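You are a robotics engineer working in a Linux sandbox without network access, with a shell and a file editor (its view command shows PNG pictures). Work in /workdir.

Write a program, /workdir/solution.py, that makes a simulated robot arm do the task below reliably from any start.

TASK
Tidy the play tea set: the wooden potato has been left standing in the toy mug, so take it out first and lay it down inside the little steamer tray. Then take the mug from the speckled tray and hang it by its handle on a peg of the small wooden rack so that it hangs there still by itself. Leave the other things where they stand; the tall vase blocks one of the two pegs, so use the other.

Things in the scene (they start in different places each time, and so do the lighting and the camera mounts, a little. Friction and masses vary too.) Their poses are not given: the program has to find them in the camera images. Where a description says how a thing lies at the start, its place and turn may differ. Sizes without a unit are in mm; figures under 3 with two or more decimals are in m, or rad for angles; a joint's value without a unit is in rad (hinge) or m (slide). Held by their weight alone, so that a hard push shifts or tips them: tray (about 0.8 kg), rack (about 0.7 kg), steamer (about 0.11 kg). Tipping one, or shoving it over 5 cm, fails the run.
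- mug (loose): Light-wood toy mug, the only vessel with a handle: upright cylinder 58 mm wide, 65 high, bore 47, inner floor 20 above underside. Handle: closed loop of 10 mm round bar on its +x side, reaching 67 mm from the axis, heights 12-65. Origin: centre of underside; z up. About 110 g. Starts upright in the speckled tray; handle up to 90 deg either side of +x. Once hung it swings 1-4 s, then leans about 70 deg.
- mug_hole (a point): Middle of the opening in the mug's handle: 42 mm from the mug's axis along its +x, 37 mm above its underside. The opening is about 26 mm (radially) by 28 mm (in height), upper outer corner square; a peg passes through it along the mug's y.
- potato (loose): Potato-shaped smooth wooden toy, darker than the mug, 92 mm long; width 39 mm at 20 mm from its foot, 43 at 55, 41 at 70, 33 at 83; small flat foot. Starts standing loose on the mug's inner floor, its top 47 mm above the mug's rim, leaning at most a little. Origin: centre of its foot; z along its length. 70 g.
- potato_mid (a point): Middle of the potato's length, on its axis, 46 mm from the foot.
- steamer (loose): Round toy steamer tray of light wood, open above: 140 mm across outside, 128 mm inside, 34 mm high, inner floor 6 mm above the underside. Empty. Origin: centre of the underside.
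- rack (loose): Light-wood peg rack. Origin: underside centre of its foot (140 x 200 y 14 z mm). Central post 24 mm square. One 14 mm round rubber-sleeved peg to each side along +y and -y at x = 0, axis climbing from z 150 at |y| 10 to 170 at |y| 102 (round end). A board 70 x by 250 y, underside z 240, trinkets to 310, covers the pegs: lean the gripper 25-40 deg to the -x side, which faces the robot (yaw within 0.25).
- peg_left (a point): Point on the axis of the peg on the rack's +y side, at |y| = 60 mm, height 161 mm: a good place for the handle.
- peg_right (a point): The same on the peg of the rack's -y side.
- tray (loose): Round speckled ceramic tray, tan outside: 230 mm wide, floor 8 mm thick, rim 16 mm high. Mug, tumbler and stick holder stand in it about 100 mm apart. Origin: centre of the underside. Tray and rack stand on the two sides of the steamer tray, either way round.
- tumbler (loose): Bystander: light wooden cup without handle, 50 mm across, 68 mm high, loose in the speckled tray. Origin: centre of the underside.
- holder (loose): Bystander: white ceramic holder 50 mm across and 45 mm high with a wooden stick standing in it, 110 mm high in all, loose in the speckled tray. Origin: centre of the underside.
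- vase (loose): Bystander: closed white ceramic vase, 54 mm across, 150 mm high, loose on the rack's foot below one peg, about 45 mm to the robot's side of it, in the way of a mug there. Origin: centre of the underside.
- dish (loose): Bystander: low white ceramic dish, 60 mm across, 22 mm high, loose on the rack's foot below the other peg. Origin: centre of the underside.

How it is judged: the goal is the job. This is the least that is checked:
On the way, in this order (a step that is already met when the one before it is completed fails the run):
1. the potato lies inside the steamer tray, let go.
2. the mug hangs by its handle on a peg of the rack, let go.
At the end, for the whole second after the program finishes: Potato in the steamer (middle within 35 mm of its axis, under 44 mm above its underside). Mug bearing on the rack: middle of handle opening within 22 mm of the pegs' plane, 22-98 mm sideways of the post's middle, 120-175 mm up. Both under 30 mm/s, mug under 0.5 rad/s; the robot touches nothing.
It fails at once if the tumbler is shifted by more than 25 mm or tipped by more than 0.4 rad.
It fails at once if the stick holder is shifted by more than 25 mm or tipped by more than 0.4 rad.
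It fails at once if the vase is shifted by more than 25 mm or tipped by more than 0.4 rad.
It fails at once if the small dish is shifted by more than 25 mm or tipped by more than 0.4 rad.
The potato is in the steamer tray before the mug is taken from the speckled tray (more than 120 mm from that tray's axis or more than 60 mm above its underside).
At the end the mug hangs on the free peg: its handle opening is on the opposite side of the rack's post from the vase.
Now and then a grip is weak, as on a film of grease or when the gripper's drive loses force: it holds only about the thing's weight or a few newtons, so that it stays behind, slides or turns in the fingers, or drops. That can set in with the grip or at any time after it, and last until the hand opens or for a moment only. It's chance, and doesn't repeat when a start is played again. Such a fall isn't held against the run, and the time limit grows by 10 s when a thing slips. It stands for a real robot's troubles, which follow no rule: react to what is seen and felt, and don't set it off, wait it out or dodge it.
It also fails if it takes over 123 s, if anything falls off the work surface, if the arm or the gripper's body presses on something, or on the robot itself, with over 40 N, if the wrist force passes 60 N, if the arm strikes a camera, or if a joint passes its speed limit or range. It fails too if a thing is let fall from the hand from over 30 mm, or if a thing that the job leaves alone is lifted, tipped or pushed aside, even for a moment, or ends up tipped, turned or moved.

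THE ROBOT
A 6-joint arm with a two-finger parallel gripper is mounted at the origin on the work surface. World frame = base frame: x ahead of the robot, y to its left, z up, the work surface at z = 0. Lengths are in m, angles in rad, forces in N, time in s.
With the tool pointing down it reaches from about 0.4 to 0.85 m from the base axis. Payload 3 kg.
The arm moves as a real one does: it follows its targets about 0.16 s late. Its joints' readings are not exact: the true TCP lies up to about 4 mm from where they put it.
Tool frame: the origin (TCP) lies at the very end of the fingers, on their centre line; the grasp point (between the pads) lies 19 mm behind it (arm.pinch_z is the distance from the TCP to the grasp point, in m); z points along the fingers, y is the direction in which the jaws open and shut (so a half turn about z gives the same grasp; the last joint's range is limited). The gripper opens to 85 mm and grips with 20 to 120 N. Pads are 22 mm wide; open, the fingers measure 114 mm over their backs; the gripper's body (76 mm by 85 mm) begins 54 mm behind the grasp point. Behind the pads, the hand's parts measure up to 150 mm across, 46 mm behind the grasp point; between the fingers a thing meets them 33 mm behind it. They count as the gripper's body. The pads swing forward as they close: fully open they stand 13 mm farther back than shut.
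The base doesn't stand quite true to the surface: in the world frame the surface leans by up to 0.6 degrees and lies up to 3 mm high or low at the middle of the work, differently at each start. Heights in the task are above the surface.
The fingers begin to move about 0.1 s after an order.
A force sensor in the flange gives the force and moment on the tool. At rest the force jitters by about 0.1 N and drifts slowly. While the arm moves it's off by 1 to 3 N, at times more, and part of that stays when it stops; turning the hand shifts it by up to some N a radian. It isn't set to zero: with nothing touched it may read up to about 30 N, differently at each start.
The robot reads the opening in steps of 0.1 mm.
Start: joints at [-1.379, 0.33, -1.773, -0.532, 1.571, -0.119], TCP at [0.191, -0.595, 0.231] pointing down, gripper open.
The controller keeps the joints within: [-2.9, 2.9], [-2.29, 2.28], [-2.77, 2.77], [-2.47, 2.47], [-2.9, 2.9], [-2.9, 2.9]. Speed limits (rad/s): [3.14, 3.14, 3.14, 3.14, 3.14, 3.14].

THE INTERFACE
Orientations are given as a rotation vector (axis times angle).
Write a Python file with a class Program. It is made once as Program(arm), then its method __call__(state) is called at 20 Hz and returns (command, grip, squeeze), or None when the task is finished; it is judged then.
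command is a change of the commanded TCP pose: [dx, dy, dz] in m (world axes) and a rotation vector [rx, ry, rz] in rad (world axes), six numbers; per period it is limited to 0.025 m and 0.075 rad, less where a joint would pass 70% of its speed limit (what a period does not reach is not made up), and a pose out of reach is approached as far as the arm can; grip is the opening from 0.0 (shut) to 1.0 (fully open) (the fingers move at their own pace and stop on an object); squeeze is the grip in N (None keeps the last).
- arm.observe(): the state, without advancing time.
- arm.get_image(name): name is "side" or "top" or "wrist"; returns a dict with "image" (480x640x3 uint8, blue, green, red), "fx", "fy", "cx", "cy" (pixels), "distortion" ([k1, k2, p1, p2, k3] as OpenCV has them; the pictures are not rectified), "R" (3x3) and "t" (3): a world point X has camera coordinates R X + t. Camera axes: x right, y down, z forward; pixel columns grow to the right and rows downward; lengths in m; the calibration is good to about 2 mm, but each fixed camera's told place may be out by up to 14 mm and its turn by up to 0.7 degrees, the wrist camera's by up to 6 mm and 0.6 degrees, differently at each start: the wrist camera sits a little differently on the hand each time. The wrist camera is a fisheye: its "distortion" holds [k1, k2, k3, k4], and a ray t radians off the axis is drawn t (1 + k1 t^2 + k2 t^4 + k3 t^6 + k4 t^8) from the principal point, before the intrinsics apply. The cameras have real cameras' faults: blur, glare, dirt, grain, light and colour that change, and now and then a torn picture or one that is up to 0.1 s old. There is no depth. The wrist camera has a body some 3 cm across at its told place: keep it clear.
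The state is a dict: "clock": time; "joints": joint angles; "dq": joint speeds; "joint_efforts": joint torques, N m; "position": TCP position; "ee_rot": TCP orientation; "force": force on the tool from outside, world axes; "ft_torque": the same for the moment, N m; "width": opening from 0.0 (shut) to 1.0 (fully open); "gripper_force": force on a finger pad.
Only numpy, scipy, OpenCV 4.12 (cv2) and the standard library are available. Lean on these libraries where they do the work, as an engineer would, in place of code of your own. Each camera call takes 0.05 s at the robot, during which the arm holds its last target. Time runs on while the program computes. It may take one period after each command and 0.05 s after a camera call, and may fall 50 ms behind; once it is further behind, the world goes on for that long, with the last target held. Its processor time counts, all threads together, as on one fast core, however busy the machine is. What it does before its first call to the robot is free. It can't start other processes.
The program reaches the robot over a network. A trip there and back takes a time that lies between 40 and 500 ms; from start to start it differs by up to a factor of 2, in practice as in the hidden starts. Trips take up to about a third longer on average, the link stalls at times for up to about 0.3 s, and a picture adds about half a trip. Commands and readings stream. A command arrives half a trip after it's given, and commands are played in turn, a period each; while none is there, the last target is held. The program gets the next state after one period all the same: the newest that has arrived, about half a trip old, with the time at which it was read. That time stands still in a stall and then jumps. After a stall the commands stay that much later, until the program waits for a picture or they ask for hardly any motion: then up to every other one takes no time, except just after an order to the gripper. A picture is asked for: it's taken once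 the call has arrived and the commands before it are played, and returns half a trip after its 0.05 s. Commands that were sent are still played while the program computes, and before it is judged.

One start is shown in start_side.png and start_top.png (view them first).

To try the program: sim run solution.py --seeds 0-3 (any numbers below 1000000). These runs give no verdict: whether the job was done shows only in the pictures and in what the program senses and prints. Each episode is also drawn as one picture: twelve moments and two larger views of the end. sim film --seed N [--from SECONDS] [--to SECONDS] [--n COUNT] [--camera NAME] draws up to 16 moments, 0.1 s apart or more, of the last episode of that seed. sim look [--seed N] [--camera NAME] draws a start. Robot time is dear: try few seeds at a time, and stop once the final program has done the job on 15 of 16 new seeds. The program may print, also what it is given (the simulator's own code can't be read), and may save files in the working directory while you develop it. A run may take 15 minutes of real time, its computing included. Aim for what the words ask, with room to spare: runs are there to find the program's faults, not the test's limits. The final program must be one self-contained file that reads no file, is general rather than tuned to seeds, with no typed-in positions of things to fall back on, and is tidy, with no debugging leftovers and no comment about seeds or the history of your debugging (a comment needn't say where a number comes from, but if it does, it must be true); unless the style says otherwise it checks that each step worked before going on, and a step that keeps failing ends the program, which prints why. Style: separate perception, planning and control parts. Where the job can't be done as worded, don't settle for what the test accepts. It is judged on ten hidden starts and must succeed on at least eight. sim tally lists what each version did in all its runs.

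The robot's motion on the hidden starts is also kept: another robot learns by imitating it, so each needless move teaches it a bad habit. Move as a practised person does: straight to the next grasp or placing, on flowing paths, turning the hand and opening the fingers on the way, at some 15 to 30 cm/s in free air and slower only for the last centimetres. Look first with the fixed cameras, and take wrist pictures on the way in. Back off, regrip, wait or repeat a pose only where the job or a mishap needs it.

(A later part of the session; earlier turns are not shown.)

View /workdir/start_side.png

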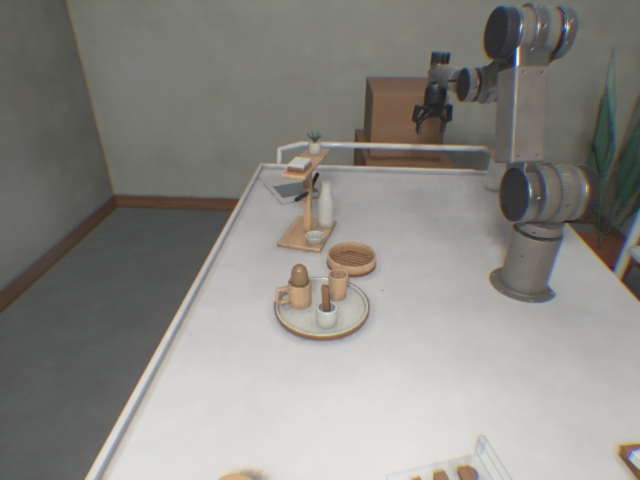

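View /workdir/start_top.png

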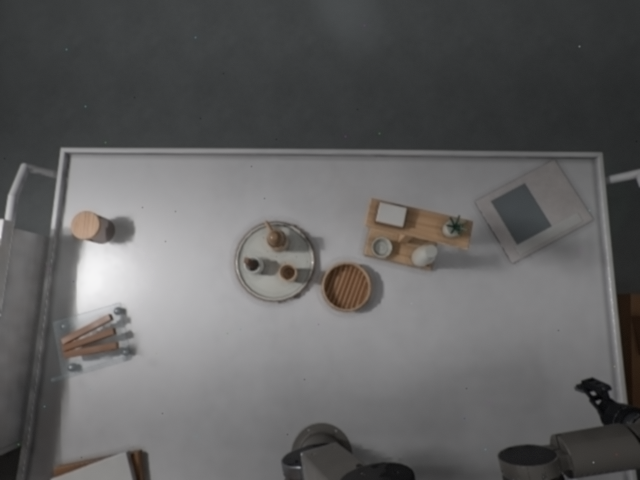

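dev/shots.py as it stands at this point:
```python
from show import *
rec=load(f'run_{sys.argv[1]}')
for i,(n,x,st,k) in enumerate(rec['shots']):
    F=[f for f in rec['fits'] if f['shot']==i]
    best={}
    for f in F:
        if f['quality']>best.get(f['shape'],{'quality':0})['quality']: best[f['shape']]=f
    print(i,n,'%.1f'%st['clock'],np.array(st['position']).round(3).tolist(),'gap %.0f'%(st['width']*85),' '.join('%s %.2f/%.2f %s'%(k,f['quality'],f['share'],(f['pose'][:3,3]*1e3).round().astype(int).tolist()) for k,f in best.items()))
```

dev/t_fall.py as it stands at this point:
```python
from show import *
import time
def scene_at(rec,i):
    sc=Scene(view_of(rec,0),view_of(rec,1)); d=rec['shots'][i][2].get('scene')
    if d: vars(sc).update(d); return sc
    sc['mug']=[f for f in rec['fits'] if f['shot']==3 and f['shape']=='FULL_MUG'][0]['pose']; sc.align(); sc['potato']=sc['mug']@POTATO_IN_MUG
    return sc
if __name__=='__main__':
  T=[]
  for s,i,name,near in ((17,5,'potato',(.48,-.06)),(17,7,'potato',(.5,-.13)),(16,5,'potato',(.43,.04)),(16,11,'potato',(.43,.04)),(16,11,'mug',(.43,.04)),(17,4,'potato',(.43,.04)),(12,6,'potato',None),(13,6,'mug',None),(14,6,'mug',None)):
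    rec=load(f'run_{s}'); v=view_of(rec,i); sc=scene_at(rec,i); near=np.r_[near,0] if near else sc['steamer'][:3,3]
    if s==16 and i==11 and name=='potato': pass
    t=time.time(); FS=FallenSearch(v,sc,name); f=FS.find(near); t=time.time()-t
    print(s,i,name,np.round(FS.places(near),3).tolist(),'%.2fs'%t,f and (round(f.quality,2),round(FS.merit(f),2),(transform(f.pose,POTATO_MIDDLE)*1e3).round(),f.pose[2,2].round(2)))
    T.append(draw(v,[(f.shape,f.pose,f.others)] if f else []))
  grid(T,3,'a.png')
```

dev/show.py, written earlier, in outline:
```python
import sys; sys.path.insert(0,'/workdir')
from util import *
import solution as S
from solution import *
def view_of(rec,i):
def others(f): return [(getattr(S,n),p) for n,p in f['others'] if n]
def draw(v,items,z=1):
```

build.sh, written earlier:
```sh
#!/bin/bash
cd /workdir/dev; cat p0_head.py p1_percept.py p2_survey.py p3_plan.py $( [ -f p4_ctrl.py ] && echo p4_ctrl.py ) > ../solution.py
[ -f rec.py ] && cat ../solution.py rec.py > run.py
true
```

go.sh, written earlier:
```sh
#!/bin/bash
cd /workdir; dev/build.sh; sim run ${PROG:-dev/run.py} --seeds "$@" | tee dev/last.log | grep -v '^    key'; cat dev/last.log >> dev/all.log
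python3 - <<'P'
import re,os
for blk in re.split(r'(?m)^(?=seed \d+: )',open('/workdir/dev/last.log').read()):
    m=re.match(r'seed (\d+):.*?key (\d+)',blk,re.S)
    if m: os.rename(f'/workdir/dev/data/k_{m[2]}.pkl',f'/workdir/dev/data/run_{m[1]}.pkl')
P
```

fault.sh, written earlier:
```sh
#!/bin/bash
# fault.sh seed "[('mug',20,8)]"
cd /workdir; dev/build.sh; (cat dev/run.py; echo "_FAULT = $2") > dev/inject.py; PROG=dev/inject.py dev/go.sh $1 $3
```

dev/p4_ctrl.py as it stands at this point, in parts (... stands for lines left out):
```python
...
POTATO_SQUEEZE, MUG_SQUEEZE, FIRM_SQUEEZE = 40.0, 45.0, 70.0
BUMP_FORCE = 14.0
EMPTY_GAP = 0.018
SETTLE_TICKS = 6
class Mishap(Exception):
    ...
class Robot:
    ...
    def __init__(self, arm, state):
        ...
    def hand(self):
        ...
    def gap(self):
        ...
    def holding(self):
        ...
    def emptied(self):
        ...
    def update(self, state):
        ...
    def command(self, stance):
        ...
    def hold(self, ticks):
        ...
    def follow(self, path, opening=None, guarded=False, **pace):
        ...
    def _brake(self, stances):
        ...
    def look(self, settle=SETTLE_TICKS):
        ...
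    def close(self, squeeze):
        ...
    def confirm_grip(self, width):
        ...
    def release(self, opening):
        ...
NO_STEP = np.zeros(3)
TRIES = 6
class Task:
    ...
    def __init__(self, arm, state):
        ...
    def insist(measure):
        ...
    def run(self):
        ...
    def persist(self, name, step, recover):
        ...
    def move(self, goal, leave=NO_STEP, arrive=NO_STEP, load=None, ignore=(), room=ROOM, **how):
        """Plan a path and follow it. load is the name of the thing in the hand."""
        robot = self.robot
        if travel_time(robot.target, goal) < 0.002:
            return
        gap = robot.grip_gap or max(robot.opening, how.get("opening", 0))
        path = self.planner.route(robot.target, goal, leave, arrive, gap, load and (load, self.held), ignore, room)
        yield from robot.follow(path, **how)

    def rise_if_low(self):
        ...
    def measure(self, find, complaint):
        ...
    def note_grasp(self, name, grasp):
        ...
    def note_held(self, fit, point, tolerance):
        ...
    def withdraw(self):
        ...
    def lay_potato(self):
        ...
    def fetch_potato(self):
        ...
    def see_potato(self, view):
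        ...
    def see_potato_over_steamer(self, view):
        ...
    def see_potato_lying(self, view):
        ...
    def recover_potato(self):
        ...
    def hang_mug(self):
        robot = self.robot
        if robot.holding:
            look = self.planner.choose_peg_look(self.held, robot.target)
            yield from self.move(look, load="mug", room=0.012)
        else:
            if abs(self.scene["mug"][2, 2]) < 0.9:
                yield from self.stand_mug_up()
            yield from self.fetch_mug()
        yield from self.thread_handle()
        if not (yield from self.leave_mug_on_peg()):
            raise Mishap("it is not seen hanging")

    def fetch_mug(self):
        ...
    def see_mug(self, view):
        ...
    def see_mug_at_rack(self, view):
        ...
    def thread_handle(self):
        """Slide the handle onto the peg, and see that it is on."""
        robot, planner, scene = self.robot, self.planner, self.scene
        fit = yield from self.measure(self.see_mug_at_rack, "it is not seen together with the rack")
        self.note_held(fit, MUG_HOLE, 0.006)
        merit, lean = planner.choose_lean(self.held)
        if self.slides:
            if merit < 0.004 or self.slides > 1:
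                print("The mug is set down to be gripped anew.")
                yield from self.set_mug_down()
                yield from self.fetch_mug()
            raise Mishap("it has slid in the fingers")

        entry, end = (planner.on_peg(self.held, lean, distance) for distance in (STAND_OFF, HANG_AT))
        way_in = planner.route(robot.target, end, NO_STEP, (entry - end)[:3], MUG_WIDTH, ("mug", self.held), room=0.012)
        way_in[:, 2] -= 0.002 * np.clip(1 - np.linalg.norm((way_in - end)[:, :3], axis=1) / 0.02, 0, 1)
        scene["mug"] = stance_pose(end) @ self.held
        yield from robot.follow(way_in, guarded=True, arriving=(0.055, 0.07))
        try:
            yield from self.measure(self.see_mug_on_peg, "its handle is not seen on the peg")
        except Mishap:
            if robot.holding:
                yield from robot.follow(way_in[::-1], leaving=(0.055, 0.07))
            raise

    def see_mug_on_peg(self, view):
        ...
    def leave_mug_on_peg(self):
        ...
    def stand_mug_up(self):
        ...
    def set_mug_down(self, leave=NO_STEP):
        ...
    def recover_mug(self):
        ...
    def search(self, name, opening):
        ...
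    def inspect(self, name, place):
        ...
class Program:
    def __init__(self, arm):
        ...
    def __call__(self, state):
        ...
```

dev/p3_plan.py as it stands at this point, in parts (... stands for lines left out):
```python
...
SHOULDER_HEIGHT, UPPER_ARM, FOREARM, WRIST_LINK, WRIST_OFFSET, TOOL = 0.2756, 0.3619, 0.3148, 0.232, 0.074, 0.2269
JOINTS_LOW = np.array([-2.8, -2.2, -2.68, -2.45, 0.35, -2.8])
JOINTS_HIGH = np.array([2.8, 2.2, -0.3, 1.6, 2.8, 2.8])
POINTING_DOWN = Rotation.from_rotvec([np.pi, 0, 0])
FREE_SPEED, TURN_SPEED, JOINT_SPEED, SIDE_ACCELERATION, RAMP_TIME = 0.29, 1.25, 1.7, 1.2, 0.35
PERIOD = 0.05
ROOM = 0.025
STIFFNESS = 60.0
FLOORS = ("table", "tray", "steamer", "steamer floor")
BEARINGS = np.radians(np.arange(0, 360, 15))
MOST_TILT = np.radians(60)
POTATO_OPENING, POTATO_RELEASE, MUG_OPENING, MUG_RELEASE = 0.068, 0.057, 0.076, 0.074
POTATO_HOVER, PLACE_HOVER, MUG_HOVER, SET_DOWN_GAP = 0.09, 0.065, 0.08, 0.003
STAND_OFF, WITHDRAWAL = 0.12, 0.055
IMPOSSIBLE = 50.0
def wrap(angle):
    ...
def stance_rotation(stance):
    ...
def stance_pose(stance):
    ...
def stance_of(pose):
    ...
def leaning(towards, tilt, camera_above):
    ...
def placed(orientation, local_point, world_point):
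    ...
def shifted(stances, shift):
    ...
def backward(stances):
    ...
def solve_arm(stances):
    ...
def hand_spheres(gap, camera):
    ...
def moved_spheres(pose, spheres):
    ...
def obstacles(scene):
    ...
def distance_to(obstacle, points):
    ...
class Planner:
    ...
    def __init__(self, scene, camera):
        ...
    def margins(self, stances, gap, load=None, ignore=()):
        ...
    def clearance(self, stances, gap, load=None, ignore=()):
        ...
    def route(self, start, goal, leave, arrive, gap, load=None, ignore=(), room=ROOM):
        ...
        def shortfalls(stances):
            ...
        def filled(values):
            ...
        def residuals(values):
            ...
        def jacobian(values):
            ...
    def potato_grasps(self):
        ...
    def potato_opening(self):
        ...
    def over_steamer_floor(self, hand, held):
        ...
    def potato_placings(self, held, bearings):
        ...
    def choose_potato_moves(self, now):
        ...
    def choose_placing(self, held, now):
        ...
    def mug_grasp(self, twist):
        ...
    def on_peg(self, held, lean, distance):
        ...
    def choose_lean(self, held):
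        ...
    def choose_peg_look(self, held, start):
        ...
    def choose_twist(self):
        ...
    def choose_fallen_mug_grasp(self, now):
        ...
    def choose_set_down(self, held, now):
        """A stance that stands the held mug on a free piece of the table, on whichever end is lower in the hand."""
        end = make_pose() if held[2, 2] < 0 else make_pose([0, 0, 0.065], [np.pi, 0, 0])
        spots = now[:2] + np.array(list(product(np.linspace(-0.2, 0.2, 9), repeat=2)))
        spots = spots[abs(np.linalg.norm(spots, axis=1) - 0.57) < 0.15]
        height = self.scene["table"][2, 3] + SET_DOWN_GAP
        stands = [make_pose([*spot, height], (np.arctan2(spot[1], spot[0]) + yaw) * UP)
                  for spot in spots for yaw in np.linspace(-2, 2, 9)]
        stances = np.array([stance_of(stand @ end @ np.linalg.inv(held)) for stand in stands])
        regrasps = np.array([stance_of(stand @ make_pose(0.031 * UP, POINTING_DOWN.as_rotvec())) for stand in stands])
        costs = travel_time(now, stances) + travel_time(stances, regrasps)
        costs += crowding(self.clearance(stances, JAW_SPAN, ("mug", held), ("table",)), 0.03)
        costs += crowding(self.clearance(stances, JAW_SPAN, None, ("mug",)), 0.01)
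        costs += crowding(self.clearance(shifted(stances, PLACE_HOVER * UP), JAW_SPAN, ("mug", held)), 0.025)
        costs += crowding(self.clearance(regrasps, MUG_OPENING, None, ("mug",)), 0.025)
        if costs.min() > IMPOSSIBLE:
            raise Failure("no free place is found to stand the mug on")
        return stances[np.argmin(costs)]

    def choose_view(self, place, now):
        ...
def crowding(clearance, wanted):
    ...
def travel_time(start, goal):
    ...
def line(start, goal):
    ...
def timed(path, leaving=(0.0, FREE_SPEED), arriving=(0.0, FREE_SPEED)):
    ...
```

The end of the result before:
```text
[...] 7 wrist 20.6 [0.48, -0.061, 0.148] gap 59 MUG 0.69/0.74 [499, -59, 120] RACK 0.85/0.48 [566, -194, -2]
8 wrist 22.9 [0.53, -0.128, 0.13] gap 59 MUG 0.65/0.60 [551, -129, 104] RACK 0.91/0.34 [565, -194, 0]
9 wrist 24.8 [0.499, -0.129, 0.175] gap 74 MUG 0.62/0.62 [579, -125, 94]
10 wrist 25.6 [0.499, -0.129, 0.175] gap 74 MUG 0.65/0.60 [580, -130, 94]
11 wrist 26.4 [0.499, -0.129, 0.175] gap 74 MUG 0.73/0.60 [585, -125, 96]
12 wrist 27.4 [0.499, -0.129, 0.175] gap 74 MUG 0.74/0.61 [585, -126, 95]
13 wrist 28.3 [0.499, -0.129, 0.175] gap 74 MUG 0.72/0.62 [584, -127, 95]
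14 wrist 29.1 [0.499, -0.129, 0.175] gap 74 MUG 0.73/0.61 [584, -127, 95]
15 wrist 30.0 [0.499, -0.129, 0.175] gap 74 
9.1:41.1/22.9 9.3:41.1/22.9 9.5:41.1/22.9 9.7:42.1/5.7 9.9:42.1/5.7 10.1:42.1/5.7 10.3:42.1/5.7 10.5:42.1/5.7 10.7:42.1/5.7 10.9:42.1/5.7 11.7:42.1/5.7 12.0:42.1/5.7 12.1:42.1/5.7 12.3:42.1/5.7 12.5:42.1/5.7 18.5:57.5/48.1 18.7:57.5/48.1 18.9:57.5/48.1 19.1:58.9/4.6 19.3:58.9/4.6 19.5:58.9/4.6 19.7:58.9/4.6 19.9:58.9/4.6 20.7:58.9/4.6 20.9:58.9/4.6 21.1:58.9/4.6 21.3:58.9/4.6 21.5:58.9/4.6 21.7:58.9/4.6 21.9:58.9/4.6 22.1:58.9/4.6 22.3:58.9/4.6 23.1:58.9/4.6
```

```bash
cd /workdir/dev && export OMP_NUM_THREADS=1 OPENBLAS_NUM_THREADS=1 && ./build.sh && (cat run.py; cat <<'P'
_cp = Planner.choose_placing; _N = dict(p=0, l=0, m=0)
def _turn(held, a): return make_pose([0,0,-.015]) @ make_pose(rotvec=[0,a,0]) @ make_pose([0,0,.015]) @ held
def _placing(self, held, now):
    _N['p'] += 1
    if _N['p'] <= 2: return self.over_steamer_floor(stance_pose(_S['p'].task.robot.target), held)
    return _cp(self, held, now)
Planner.choose_placing = _placing
_see = Task.see_potato_over_steamer
def _see2(self, view):
    _N['l'] += 1
    if _N['l'] <= 2: self.held = _turn(self.held, 1.4 * (1 if self.held[0,2] > 0 else -1))
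    return _see(self, view)
Task.see_potato_over_steamer = _see2
_sm = Task.see_mug_at_rack
def _sm2(self, view):
    _N['m'] += 1
    if _N['m'] <= 2: self.held = _turn(self.held, (0.8, -0.5)[_N['m']-1])
    return _sm(self, view)
Task.see_mug_at_rack = _sm2
P
) > inject.py; PROG=dev/inject.py ./go.sh 21; python3 shots.py 21
```

```text
seed 21: ran (52.77 s, 4.68 s of it while the program computed)
  peaks (forces smoothed over 0.04 s; joint_speed as a share of its limit): {'wrist_N': 10.26, 'joint_speed': 0.41}
  printed:
    [9.8] Trouble with the potato: it has turned in the fingers.
    [12.4] Trouble with the potato: it is not seen lying in the steamer.
    [32.5] Trouble with the mug: it has slid in the fingers.
    [33.9] The mug is set down to be gripped anew.
    [42.5] Trouble with the mug: it has slid in the fingers.
    [50.1] Done: the potato lies in the steamer and the mug hangs on the free peg.
seed 21 drawn, picture: /workdir/pics/film_42_21.png
1 run
0 top 0.3 [0.191, -0.595, 0.231] gap 85 FULL_MUG 0.76/0.70 [632, -128, 8] STEAMER 0.55/1.00 [520, 85, 0] RACK 0.77/0.46 [591, 321, 0] TUMBLER 0.37/1.00 [532, -153, 8]
1 side 0.8 [0.191, -0.595, 0.231] gap 85 RACK 0.67/0.74 [565, 317, -3] VASE 0.39/1.00 [509, 267, 11]
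2 wrist 1.6 [0.191, -0.595, 0.231] gap 85 None 0.90/1.00 [192, -596, 231]
3 wrist 5.0 [0.648, -0.189, 0.14] gap 68 FULL_MUG 0.71/0.57 [618, -142, 7] POTATO 0.68/0.54 [618, -142, 27]
4 wrist 9.2 [0.502, 0.089, 0.135] gap 40 POTATO 0.75/0.82 [506, 79, 78] STEAMER 0.76/0.50 [509, 73, -1]
5 wrist 10.7 [0.504, 0.089, 0.134] gap 40 POTATO 0.74/0.82 [506, 79, 75] STEAMER 0.76/0.49 [509, 72, -1]
6 wrist 12.9 [0.505, 0.089, 0.069] gap 57 POTATO 0.71/1.00 [509, 80, 5]
7 wrist 13.4 [0.505, 0.089, 0.069] gap 57 POTATO 0.71/1.00 [509, 80, 5]
8 wrist 13.9 [0.504, 0.088, 0.069] gap 57 POTATO 0.70/1.00 [509, 80, 5]
9 wrist 16.0 [0.507, 0.099, 0.145] gap 57 STEAMER 0.78/1.00 [508, 70, -2] POTATO 0.73/1.00 [510, 76, 97]
10 wrist 18.4 [0.496, 0.025, 0.125] gap 57 POTATO 0.62/1.00 [509, 77, 97]
11 wrist 22.9 [0.507, 0.074, 0.084] gap 40 POTATO 0.69/0.86 [489, 105, 97] STEAMER 0.85/0.28 [508, 69, -2]
12 wrist 24.9 [0.505, 0.074, 0.022] gap 57 POTATO 0.74/1.00 [488, 102, 35]
13 wrist 27.3 [0.617, -0.14, 0.122] gap 76 MUG 0.87/0.79 [619, -144, 7] HOLDER 0.74/0.53 [553, -67, 7] TUMBLER 0.76/0.51 [519, -165, 7]
14 wrist 32.9 [0.553, 0.462, 0.149] gap 57 MUG 0.54/0.61 [571, 455, 128] RACK 0.83/0.43 [578, 304, 1]
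15 wrist 34.4 [0.554, 0.465, 0.147] gap 57 MUG 0.74/0.70 [578, 459, 122] RACK 0.89/0.44 [578, 303, 1]
16 wrist 36.5 [0.453, 0.465, 0.103] gap 57 MUG 0.83/0.70 [457, 464, 67]
17 wrist 40.0 [0.45, 0.465, 0.114] gap 76 MUG 0.83/0.79 [453, 463, -2]
18 wrist 43.3 [0.522, 0.448, 0.148] gap 57 MUG 0.70/0.70 [544, 441, 119] RACK 0.89/0.50 [578, 303, 0]
19 wrist 45.6 [0.559, 0.377, 0.13] gap 57 MUG 0.65/0.68 [584, 371, 104] RACK 0.93/0.42 [578, 303, 0]
20 wrist 47.4 [0.526, 0.384, 0.172] gap 74 MUG 0.71/0.69 [599, 364, 94]
21 wrist 48.2 [0.525, 0.384, 0.172] gap 74 MUG 0.63/0.69 [610, 363, 95]
22 wrist 48.9 [0.525, 0.384, 0.172] gap 74 MUG 0.68/0.71 [612, 364, 94]
23 wrist 49.8 [0.525, 0.384, 0.172] gap 74 MUG 0.70/0.72 [611, 364, 94]
24 wrist 50.6 [0.525, 0.384, 0.172] gap 74 MUG 0.73/0.71 [611, 363, 95]
25 wrist 51.3 [0.525, 0.384, 0.172] gap 74
```

```bash
cd /workdir/dev && export OMP_NUM_THREADS=1 OPENBLAS_NUM_THREADS=1 && python3 - <<'P'
def sub(path, old, new):
    s=open(path).read(); assert s.count(old)==1,(path,old,s.count(old)); open(path,'w').write(s.replace(old,new))
c='p4_ctrl.py'
sub(c,'''        robot = self.robot
        if robot.holding:
            look = self.planner.choose_peg_look(self.held, robot.target)
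            yield from self.move(look, load="mug", room=0.012)
''','''        """A mug that keeps sliding in the fingers, or has turned too far, is set down and gripped anew."""
        robot, planner = self.robot, self.planner
        if robot.holding and self.slides and (self.slides > 1 or planner.choose_lean(self.held)[0] < 0.004):
            yield from self.set_mug_down()
        if robot.holding:
            yield from self.move(planner.choose_peg_look(self.held, robot.target), load="mug", room=0.012)
''')
sub(c,'''        merit, lean = planner.choose_lean(self.held)
        if self.slides:
            if merit < 0.004 or self.slides > 1:
                print("The mug is set down to be gripped anew.")
                yield from self.set_mug_down()
                yield from self.fetch_mug()
            raise Mishap("it has slid in the fingers")

''','''        if self.slides:
            raise Mishap("it has slid in the fingers")

        _, lean = planner.choose_lean(self.held)
''')
P
./build.sh; cat > t_marg.py <<'P'
from t_fall import *
for s in [int(a) for a in sys.argv[1:]]:
    try: rec=load(f'run_{s}')
    except Exception: continue
    rk=[f for f in rec['fits'] if f['shape']=='RACK' and f['hand'] is not None]
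    if not rk: continue
    rk=rk[-1]; i=rk['shot']; sc=scene_at(rec,i); sc['rack']=rk['pose']; view_of(rec,i); P=Planner(sc,rec['cam'].mount[:3,3])
    k=rec['shots'][i][3]; L=rec['log']; S_=np.array([l[1] for l in L[k-25:]]); h=rk['hand']
    d,sp=P.margins(S_,MUG_RELEASE,None,('mug','potato'))
    cams=np.array([transform(stance_pose(x),P.camera) for x in S_]); dc=np.min([distance_to(o,cams) for o in obstacles(sc) if o[0]=='rack'])-.015
    print(s,'rack',sc['rack'][:2,3].round(3),round(heading(sc['rack']),2),'side',sc.free_side,'lean %.0f'%np.degrees(np.arccos(-h[2,2])),'clear %.0f cam %.0f spare %.2f'%(d.min()*1e3,dc*1e3,sp.min()))
P
python3 t_marg.py $(seq 0 21)
```

View /workdir/pics/film_42_21.png

```text
0 rack [0.59 0.3 ] -0.24 side 1 lean 40 clear 19 cam 22 spare 0.67
1 rack [ 0.62 -0.28] 0.23 side 1 lean 40 clear 19 cam 24 spare 0.33
2 rack [0.62 0.27] -0.2 side 1 lean 40 clear 21 cam 24 spare 0.64
3 rack [ 0.57 -0.3 ] 0.04 side -1 lean 40 clear 22 cam 25 spare 0.46
4 rack [0.59 0.17] -0.21 side -1 lean 36 clear 23 cam 25 spare 0.05
5 rack [ 0.51 -0.34] -0.1 side 1 lean 37 clear 21 cam 27 spare 0.05
6 rack [0.62 0.29] -0.06 side -1 lean 39 clear 23 cam 25 spare 0.19
7 rack [ 0.55 -0.25] -0.14 side 1 lean 37 clear 14 cam 20 spare 0.05
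8 rack [0.56 0.21] 0.15 side -1 lean 35 clear 15 cam 17 spare 0.04
9 rack [ 0.54 -0.28] 0.14 side -1 lean 39 clear 22 cam 24 spare 0.38
10 rack [0.61 0.19] -0.17 side -1 lean 38 clear 21 cam 23 spare 0.08
11 rack [0.59 0.25] -0.23 side 1 lean 40 clear 23 cam 27 spare 0.57
12 rack [ 0.64 -0.2 ] -0.16 side 1 lean 40 clear 21 cam 25 spare 0.16
13 rack [ 0.63 -0.19] -0.12 side 1 lean 40 clear 22 cam 25 spare 0.15
14 rack [ 0.54 -0.18] 0.18 side -1 lean 40 clear 22 cam 24 spare 0.18
15 rack [0.57 0.3 ] -0.22 side 1 lean 39 clear 23 cam 25 spare 0.63
16 rack [ 0.56 -0.33] -0.07 side 1 lean 39 clear 20 cam 22 spare 0.15
18 rack [ 0.56 -0.25] -0.21 side 1 lean 37 clear 22 cam 24 spare 0.09
19 rack [ 0.48 -0.32] -0.22 side -1 lean 40 clear 27 cam 31 spare 0.15
20 rack [ 0.56 -0.19] 0.02 side 1 lean 35 clear 15 cam 17 spare 0.07
21 rack [0.58 0.3 ] -0.2 side 1 lean 39 clear 24 cam 30 spare 0.64
```

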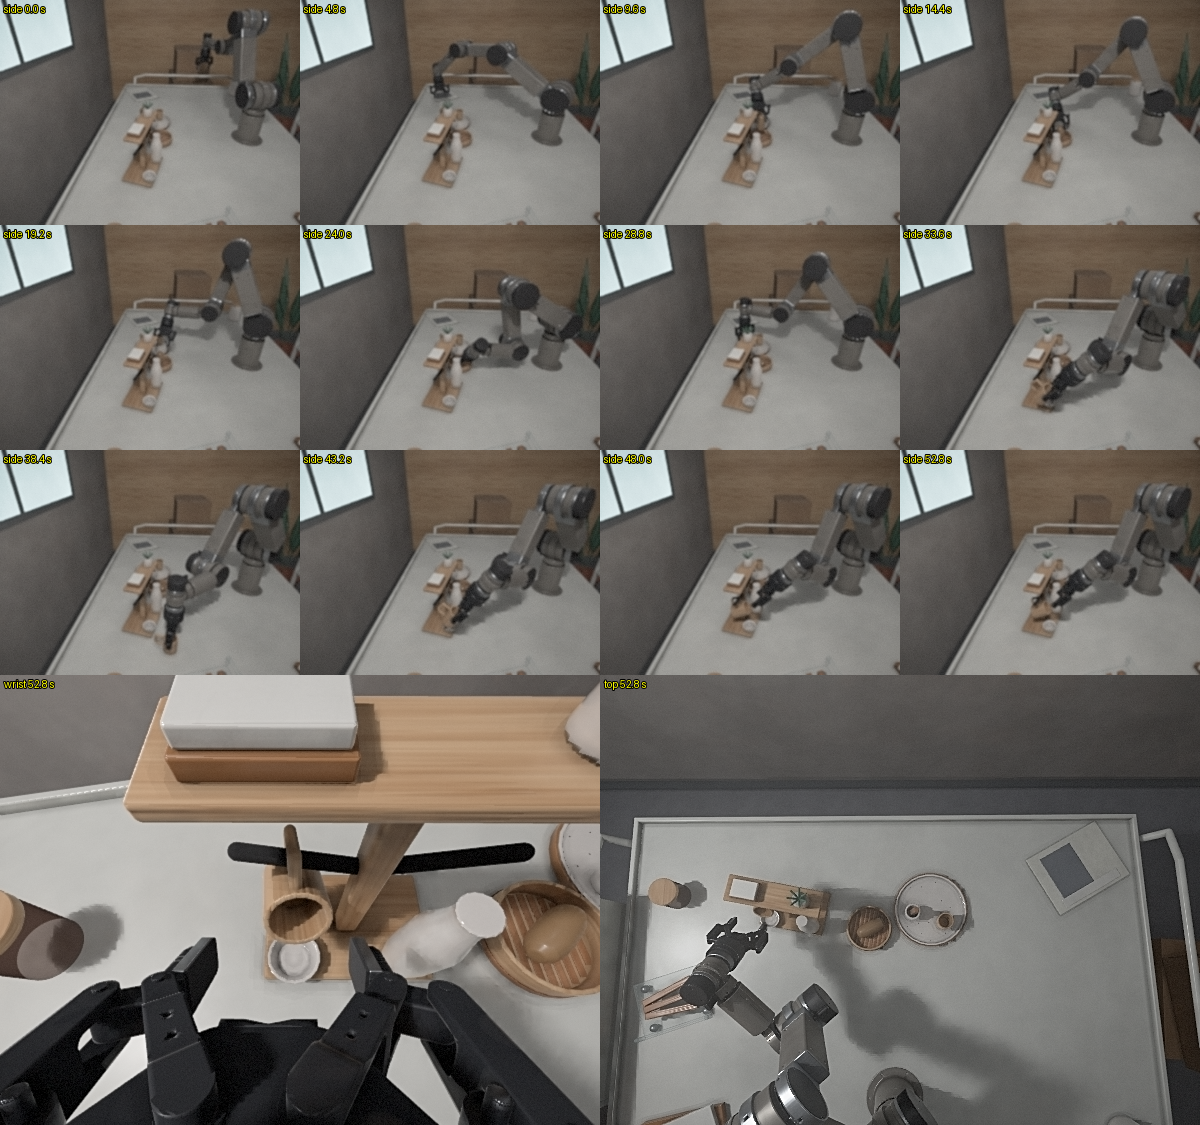

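```bash
cd /workdir/dev && export OMP_NUM_THREADS=1 OPENBLAS_NUM_THREADS=1 && python3 - <<'P'
from show import *
T=[]
for s in (21,15):
  rec=load(f'run_{s}')
  for i in (0,1):
    v=view_of(rec,i); im=draw(v,[],1.5)
    for x in np.arange(0,1.01,.1):
        for y in np.arange(-.8,.81,.1):
            p=v.project(np.array([x,y,0.]))*1.5
            if v.contains(p/1.5): cv2.circle(im,np.int32(p),2,(0,0,255) if abs(abs(y)-.5)<.01 or abs(x-.5)<.01 else (0,200,0),-1)
    for l in rec['log'][::2]:
        p=v.project(l[1][:3]*[1,1,0])*1.5; cv2.circle(im,np.int32(p),1,(255,0,0),-1)
    T.append(im)
grid(T,2,'a.png')
P
```

View /workdir/pics/a.png

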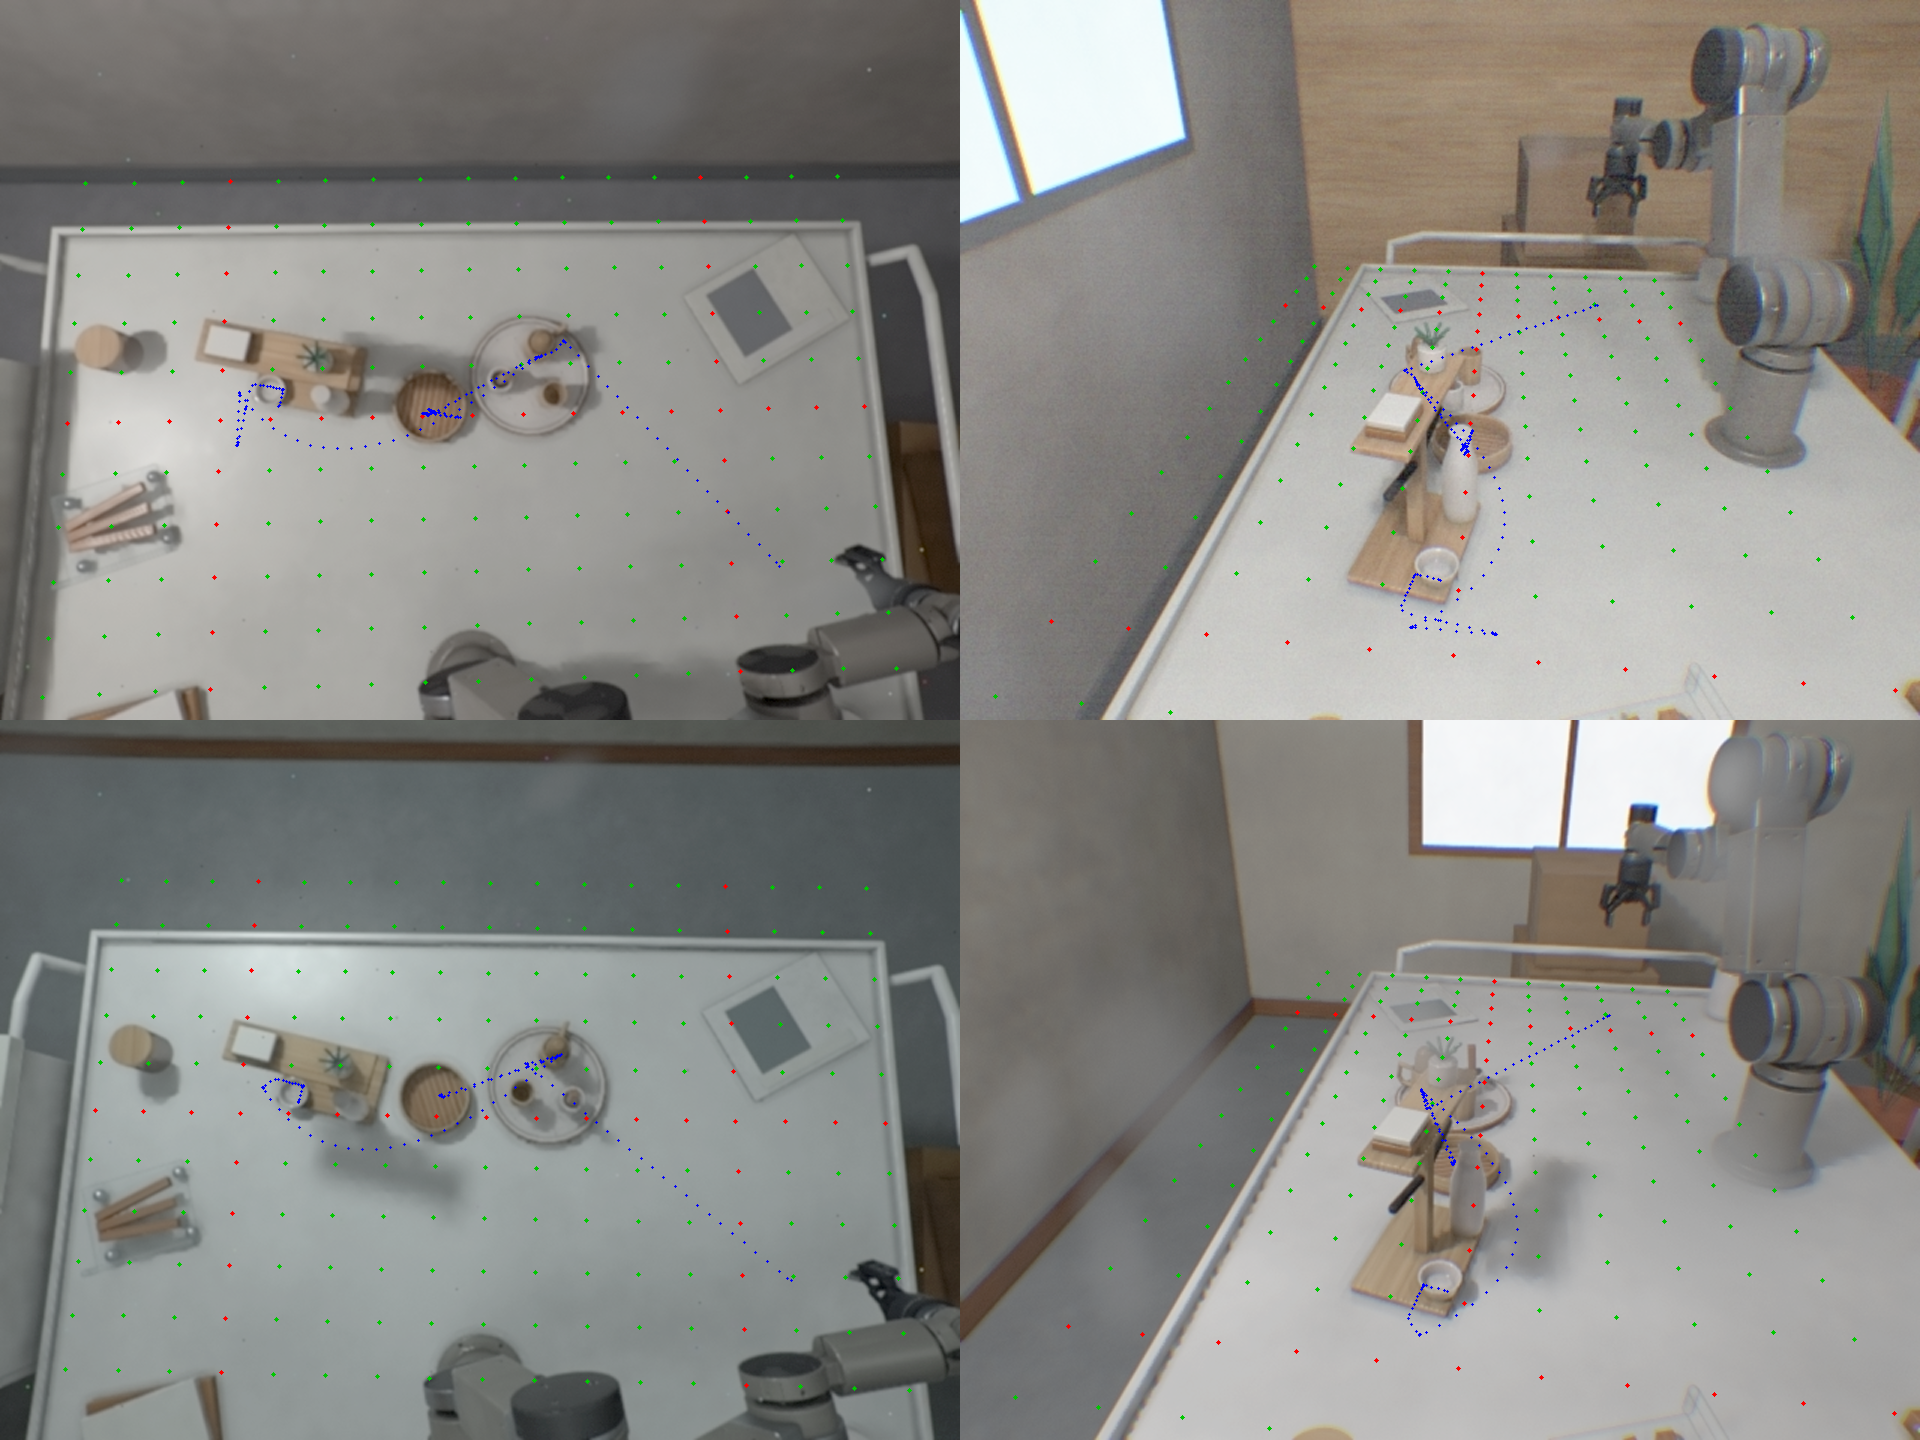

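```bash
cd /workdir/dev && export OMP_NUM_THREADS=1 OPENBLAS_NUM_THREADS=1 && python3 - <<'P'
def sub(path, old, new):
    s=open(path).read(); assert s.count(old)==1,(path,old,s.count(old)); open(path,'w').write(s.replace(old,new))
sub('p3_plan.py','''        spots = spots[abs(np.linalg.norm(spots, axis=1) - 0.57) < 0.15]
''','''        work_span = max(abs(self.scene[name][1, 3]) for name in ("rack", "tray")) + 0.08
        spots = spots[(abs(np.linalg.norm(spots, axis=1) - 0.55) < 0.17) & (abs(spots[:, 1]) < work_span)]
''')
P
./fault.sh 18 "[('potato',29,4),('mug',9,4),('mug',62,5)]"; python3 shots.py 18;  ./fault.sh 20 "[('potato',17,4),('mug',30,4)]"; python3 shots.py 20
```

```text
seed 18: ran (15.9 s, 1.26 s of it while the program computed)
  peaks (forces smoothed over 0.04 s; joint_speed as a share of its limit): {'wrist_N': 2.73, 'joint_speed': 0.51}
  printed:
    [9.8] INJECT ('potato', 29, 4) [ 0.444 -0.005  0.168  0.207  0.199  0.727]
    [10.8] Trouble with the potato: it slipped out of the fingers.
    [13.1] Stopped: no way is found to move the potato without touching something.
seed 18 drawn, picture: /workdir/pics/film_43_18.png
1 run
0 top 0.4 [0.191, -0.595, 0.231] gap 85 FULL_MUG 0.58/0.70 [502, 162, 8] STEAMER 0.52/1.00 [418, -103, 0] RACK 0.68/0.40 [563, -237, 0] TUMBLER 0.35/1.00 [599, 121, 8]
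1 side 1.0 [0.191, -0.595, 0.231] gap 85 RACK 0.77/0.81 [561, -229, -6] VASE 0.52/1.00 [507, -278, 8]
2 wrist 2.0 [0.191, -0.595, 0.231] gap 85 None 0.88/1.00 [190, -591, 234]
3 wrist 6.5 [0.563, 0.176, 0.141] gap 68 FULL_MUG 0.82/0.58 [501, 156, 7] POTATO 0.81/0.53 [501, 156, 27]
4 wrist 11.5 [0.413, -0.116, 0.083] gap 0 
5 wrist 13.8 [0.422, -0.055, 0.139] gap 68 STEAMER 0.73/0.88 [410, -125, -2] POTATO 0.85/1.00 [420, 22, 17]
seed 20: ran (20.37 s, 2.21 s of it while the program computed)
  peaks (forces smoothed over 0.04 s; joint_speed as a share of its limit): {'wrist_N': 4.74, 'joint_speed': 0.51}
  printed:
    [9.1] INJECT ('potato', 17, 4) [ 0.488  0.281  0.168 -0.475 -0.668 -0.356]
    [10.2] Trouble with the potato: it slipped out of the fingers.
    [14.4] Trouble with the potato: it is not seen where it was expected.
    [17.8] Stopped: no way is found to move the potato without touching something.
seed 20 drawn, picture: /workdir/pics/film_44_20.png
1 run
0 top 0.4 [0.191, -0.595, 0.231] gap 85 FULL_MUG 0.66/0.67 [476, 302, 8] STEAMER 0.57/1.00 [439, 65, 0] RACK 0.69/0.41 [564, -202, 0] TUMBLER 0.39/1.00 [522, 225, 8]
1 side 0.9 [0.191, -0.595, 0.231] gap 85 RACK 0.85/0.72 [579, -198, 1] VASE 0.51/1.00 [543, -261, 15]
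2 wrist 1.9 [0.191, -0.595, 0.231] gap 85 None 0.89/1.00 [191, -595, 232]
3 wrist 6.6 [0.423, 0.333, 0.139] gap 68 FULL_MUG 0.77/0.57 [484, 316, 3] POTATO 0.75/0.58 [483, 316, 23]
4 wrist 12.3 [0.466, 0.304, 0.144] gap 68 STEAMER 0.62/0.34 [445, 66, -4] TUMBLER 0.89/1.00 [529, 226, 3] MUG 0.85/0.77 [483, 315, 3] POTATO 0.55/0.65 [489, 320, 115]
5 wrist 15.0 [0.489, 0.372, 0.144] gap 57 POTATO 0.32/0.52 [486, 324, 111]
6 wrist 15.7 [0.488, 0.371, 0.144] gap 57 POTATO 0.31/0.53 [485, 328, 112]
7 wrist 16.4 [0.488, 0.372, 0.144] gap 57 POTATO 0.32/0.53 [485, 328, 113]
8 wrist 18.4 [0.484, 0.299, 0.143] gap 57 STEAMER 0.13/0.09 [446, 69, -4] TUMBLER 0.86/0.34 [530, 223, 3] MUG 0.90/0.74 [483, 314, 3] POTATO 0.97/0.57 [478, 163, 32]
```

```bash
cd /workdir/dev && export OMP_NUM_THREADS=1 OPENBLAS_NUM_THREADS=1 && python3 - <<'P'
from show import *
T=sheet('18',[5],out=None)+sheet('20',[4,5,8],out=None); grid(T,2,'a.png')
P
```

View /workdir/pics/a.png

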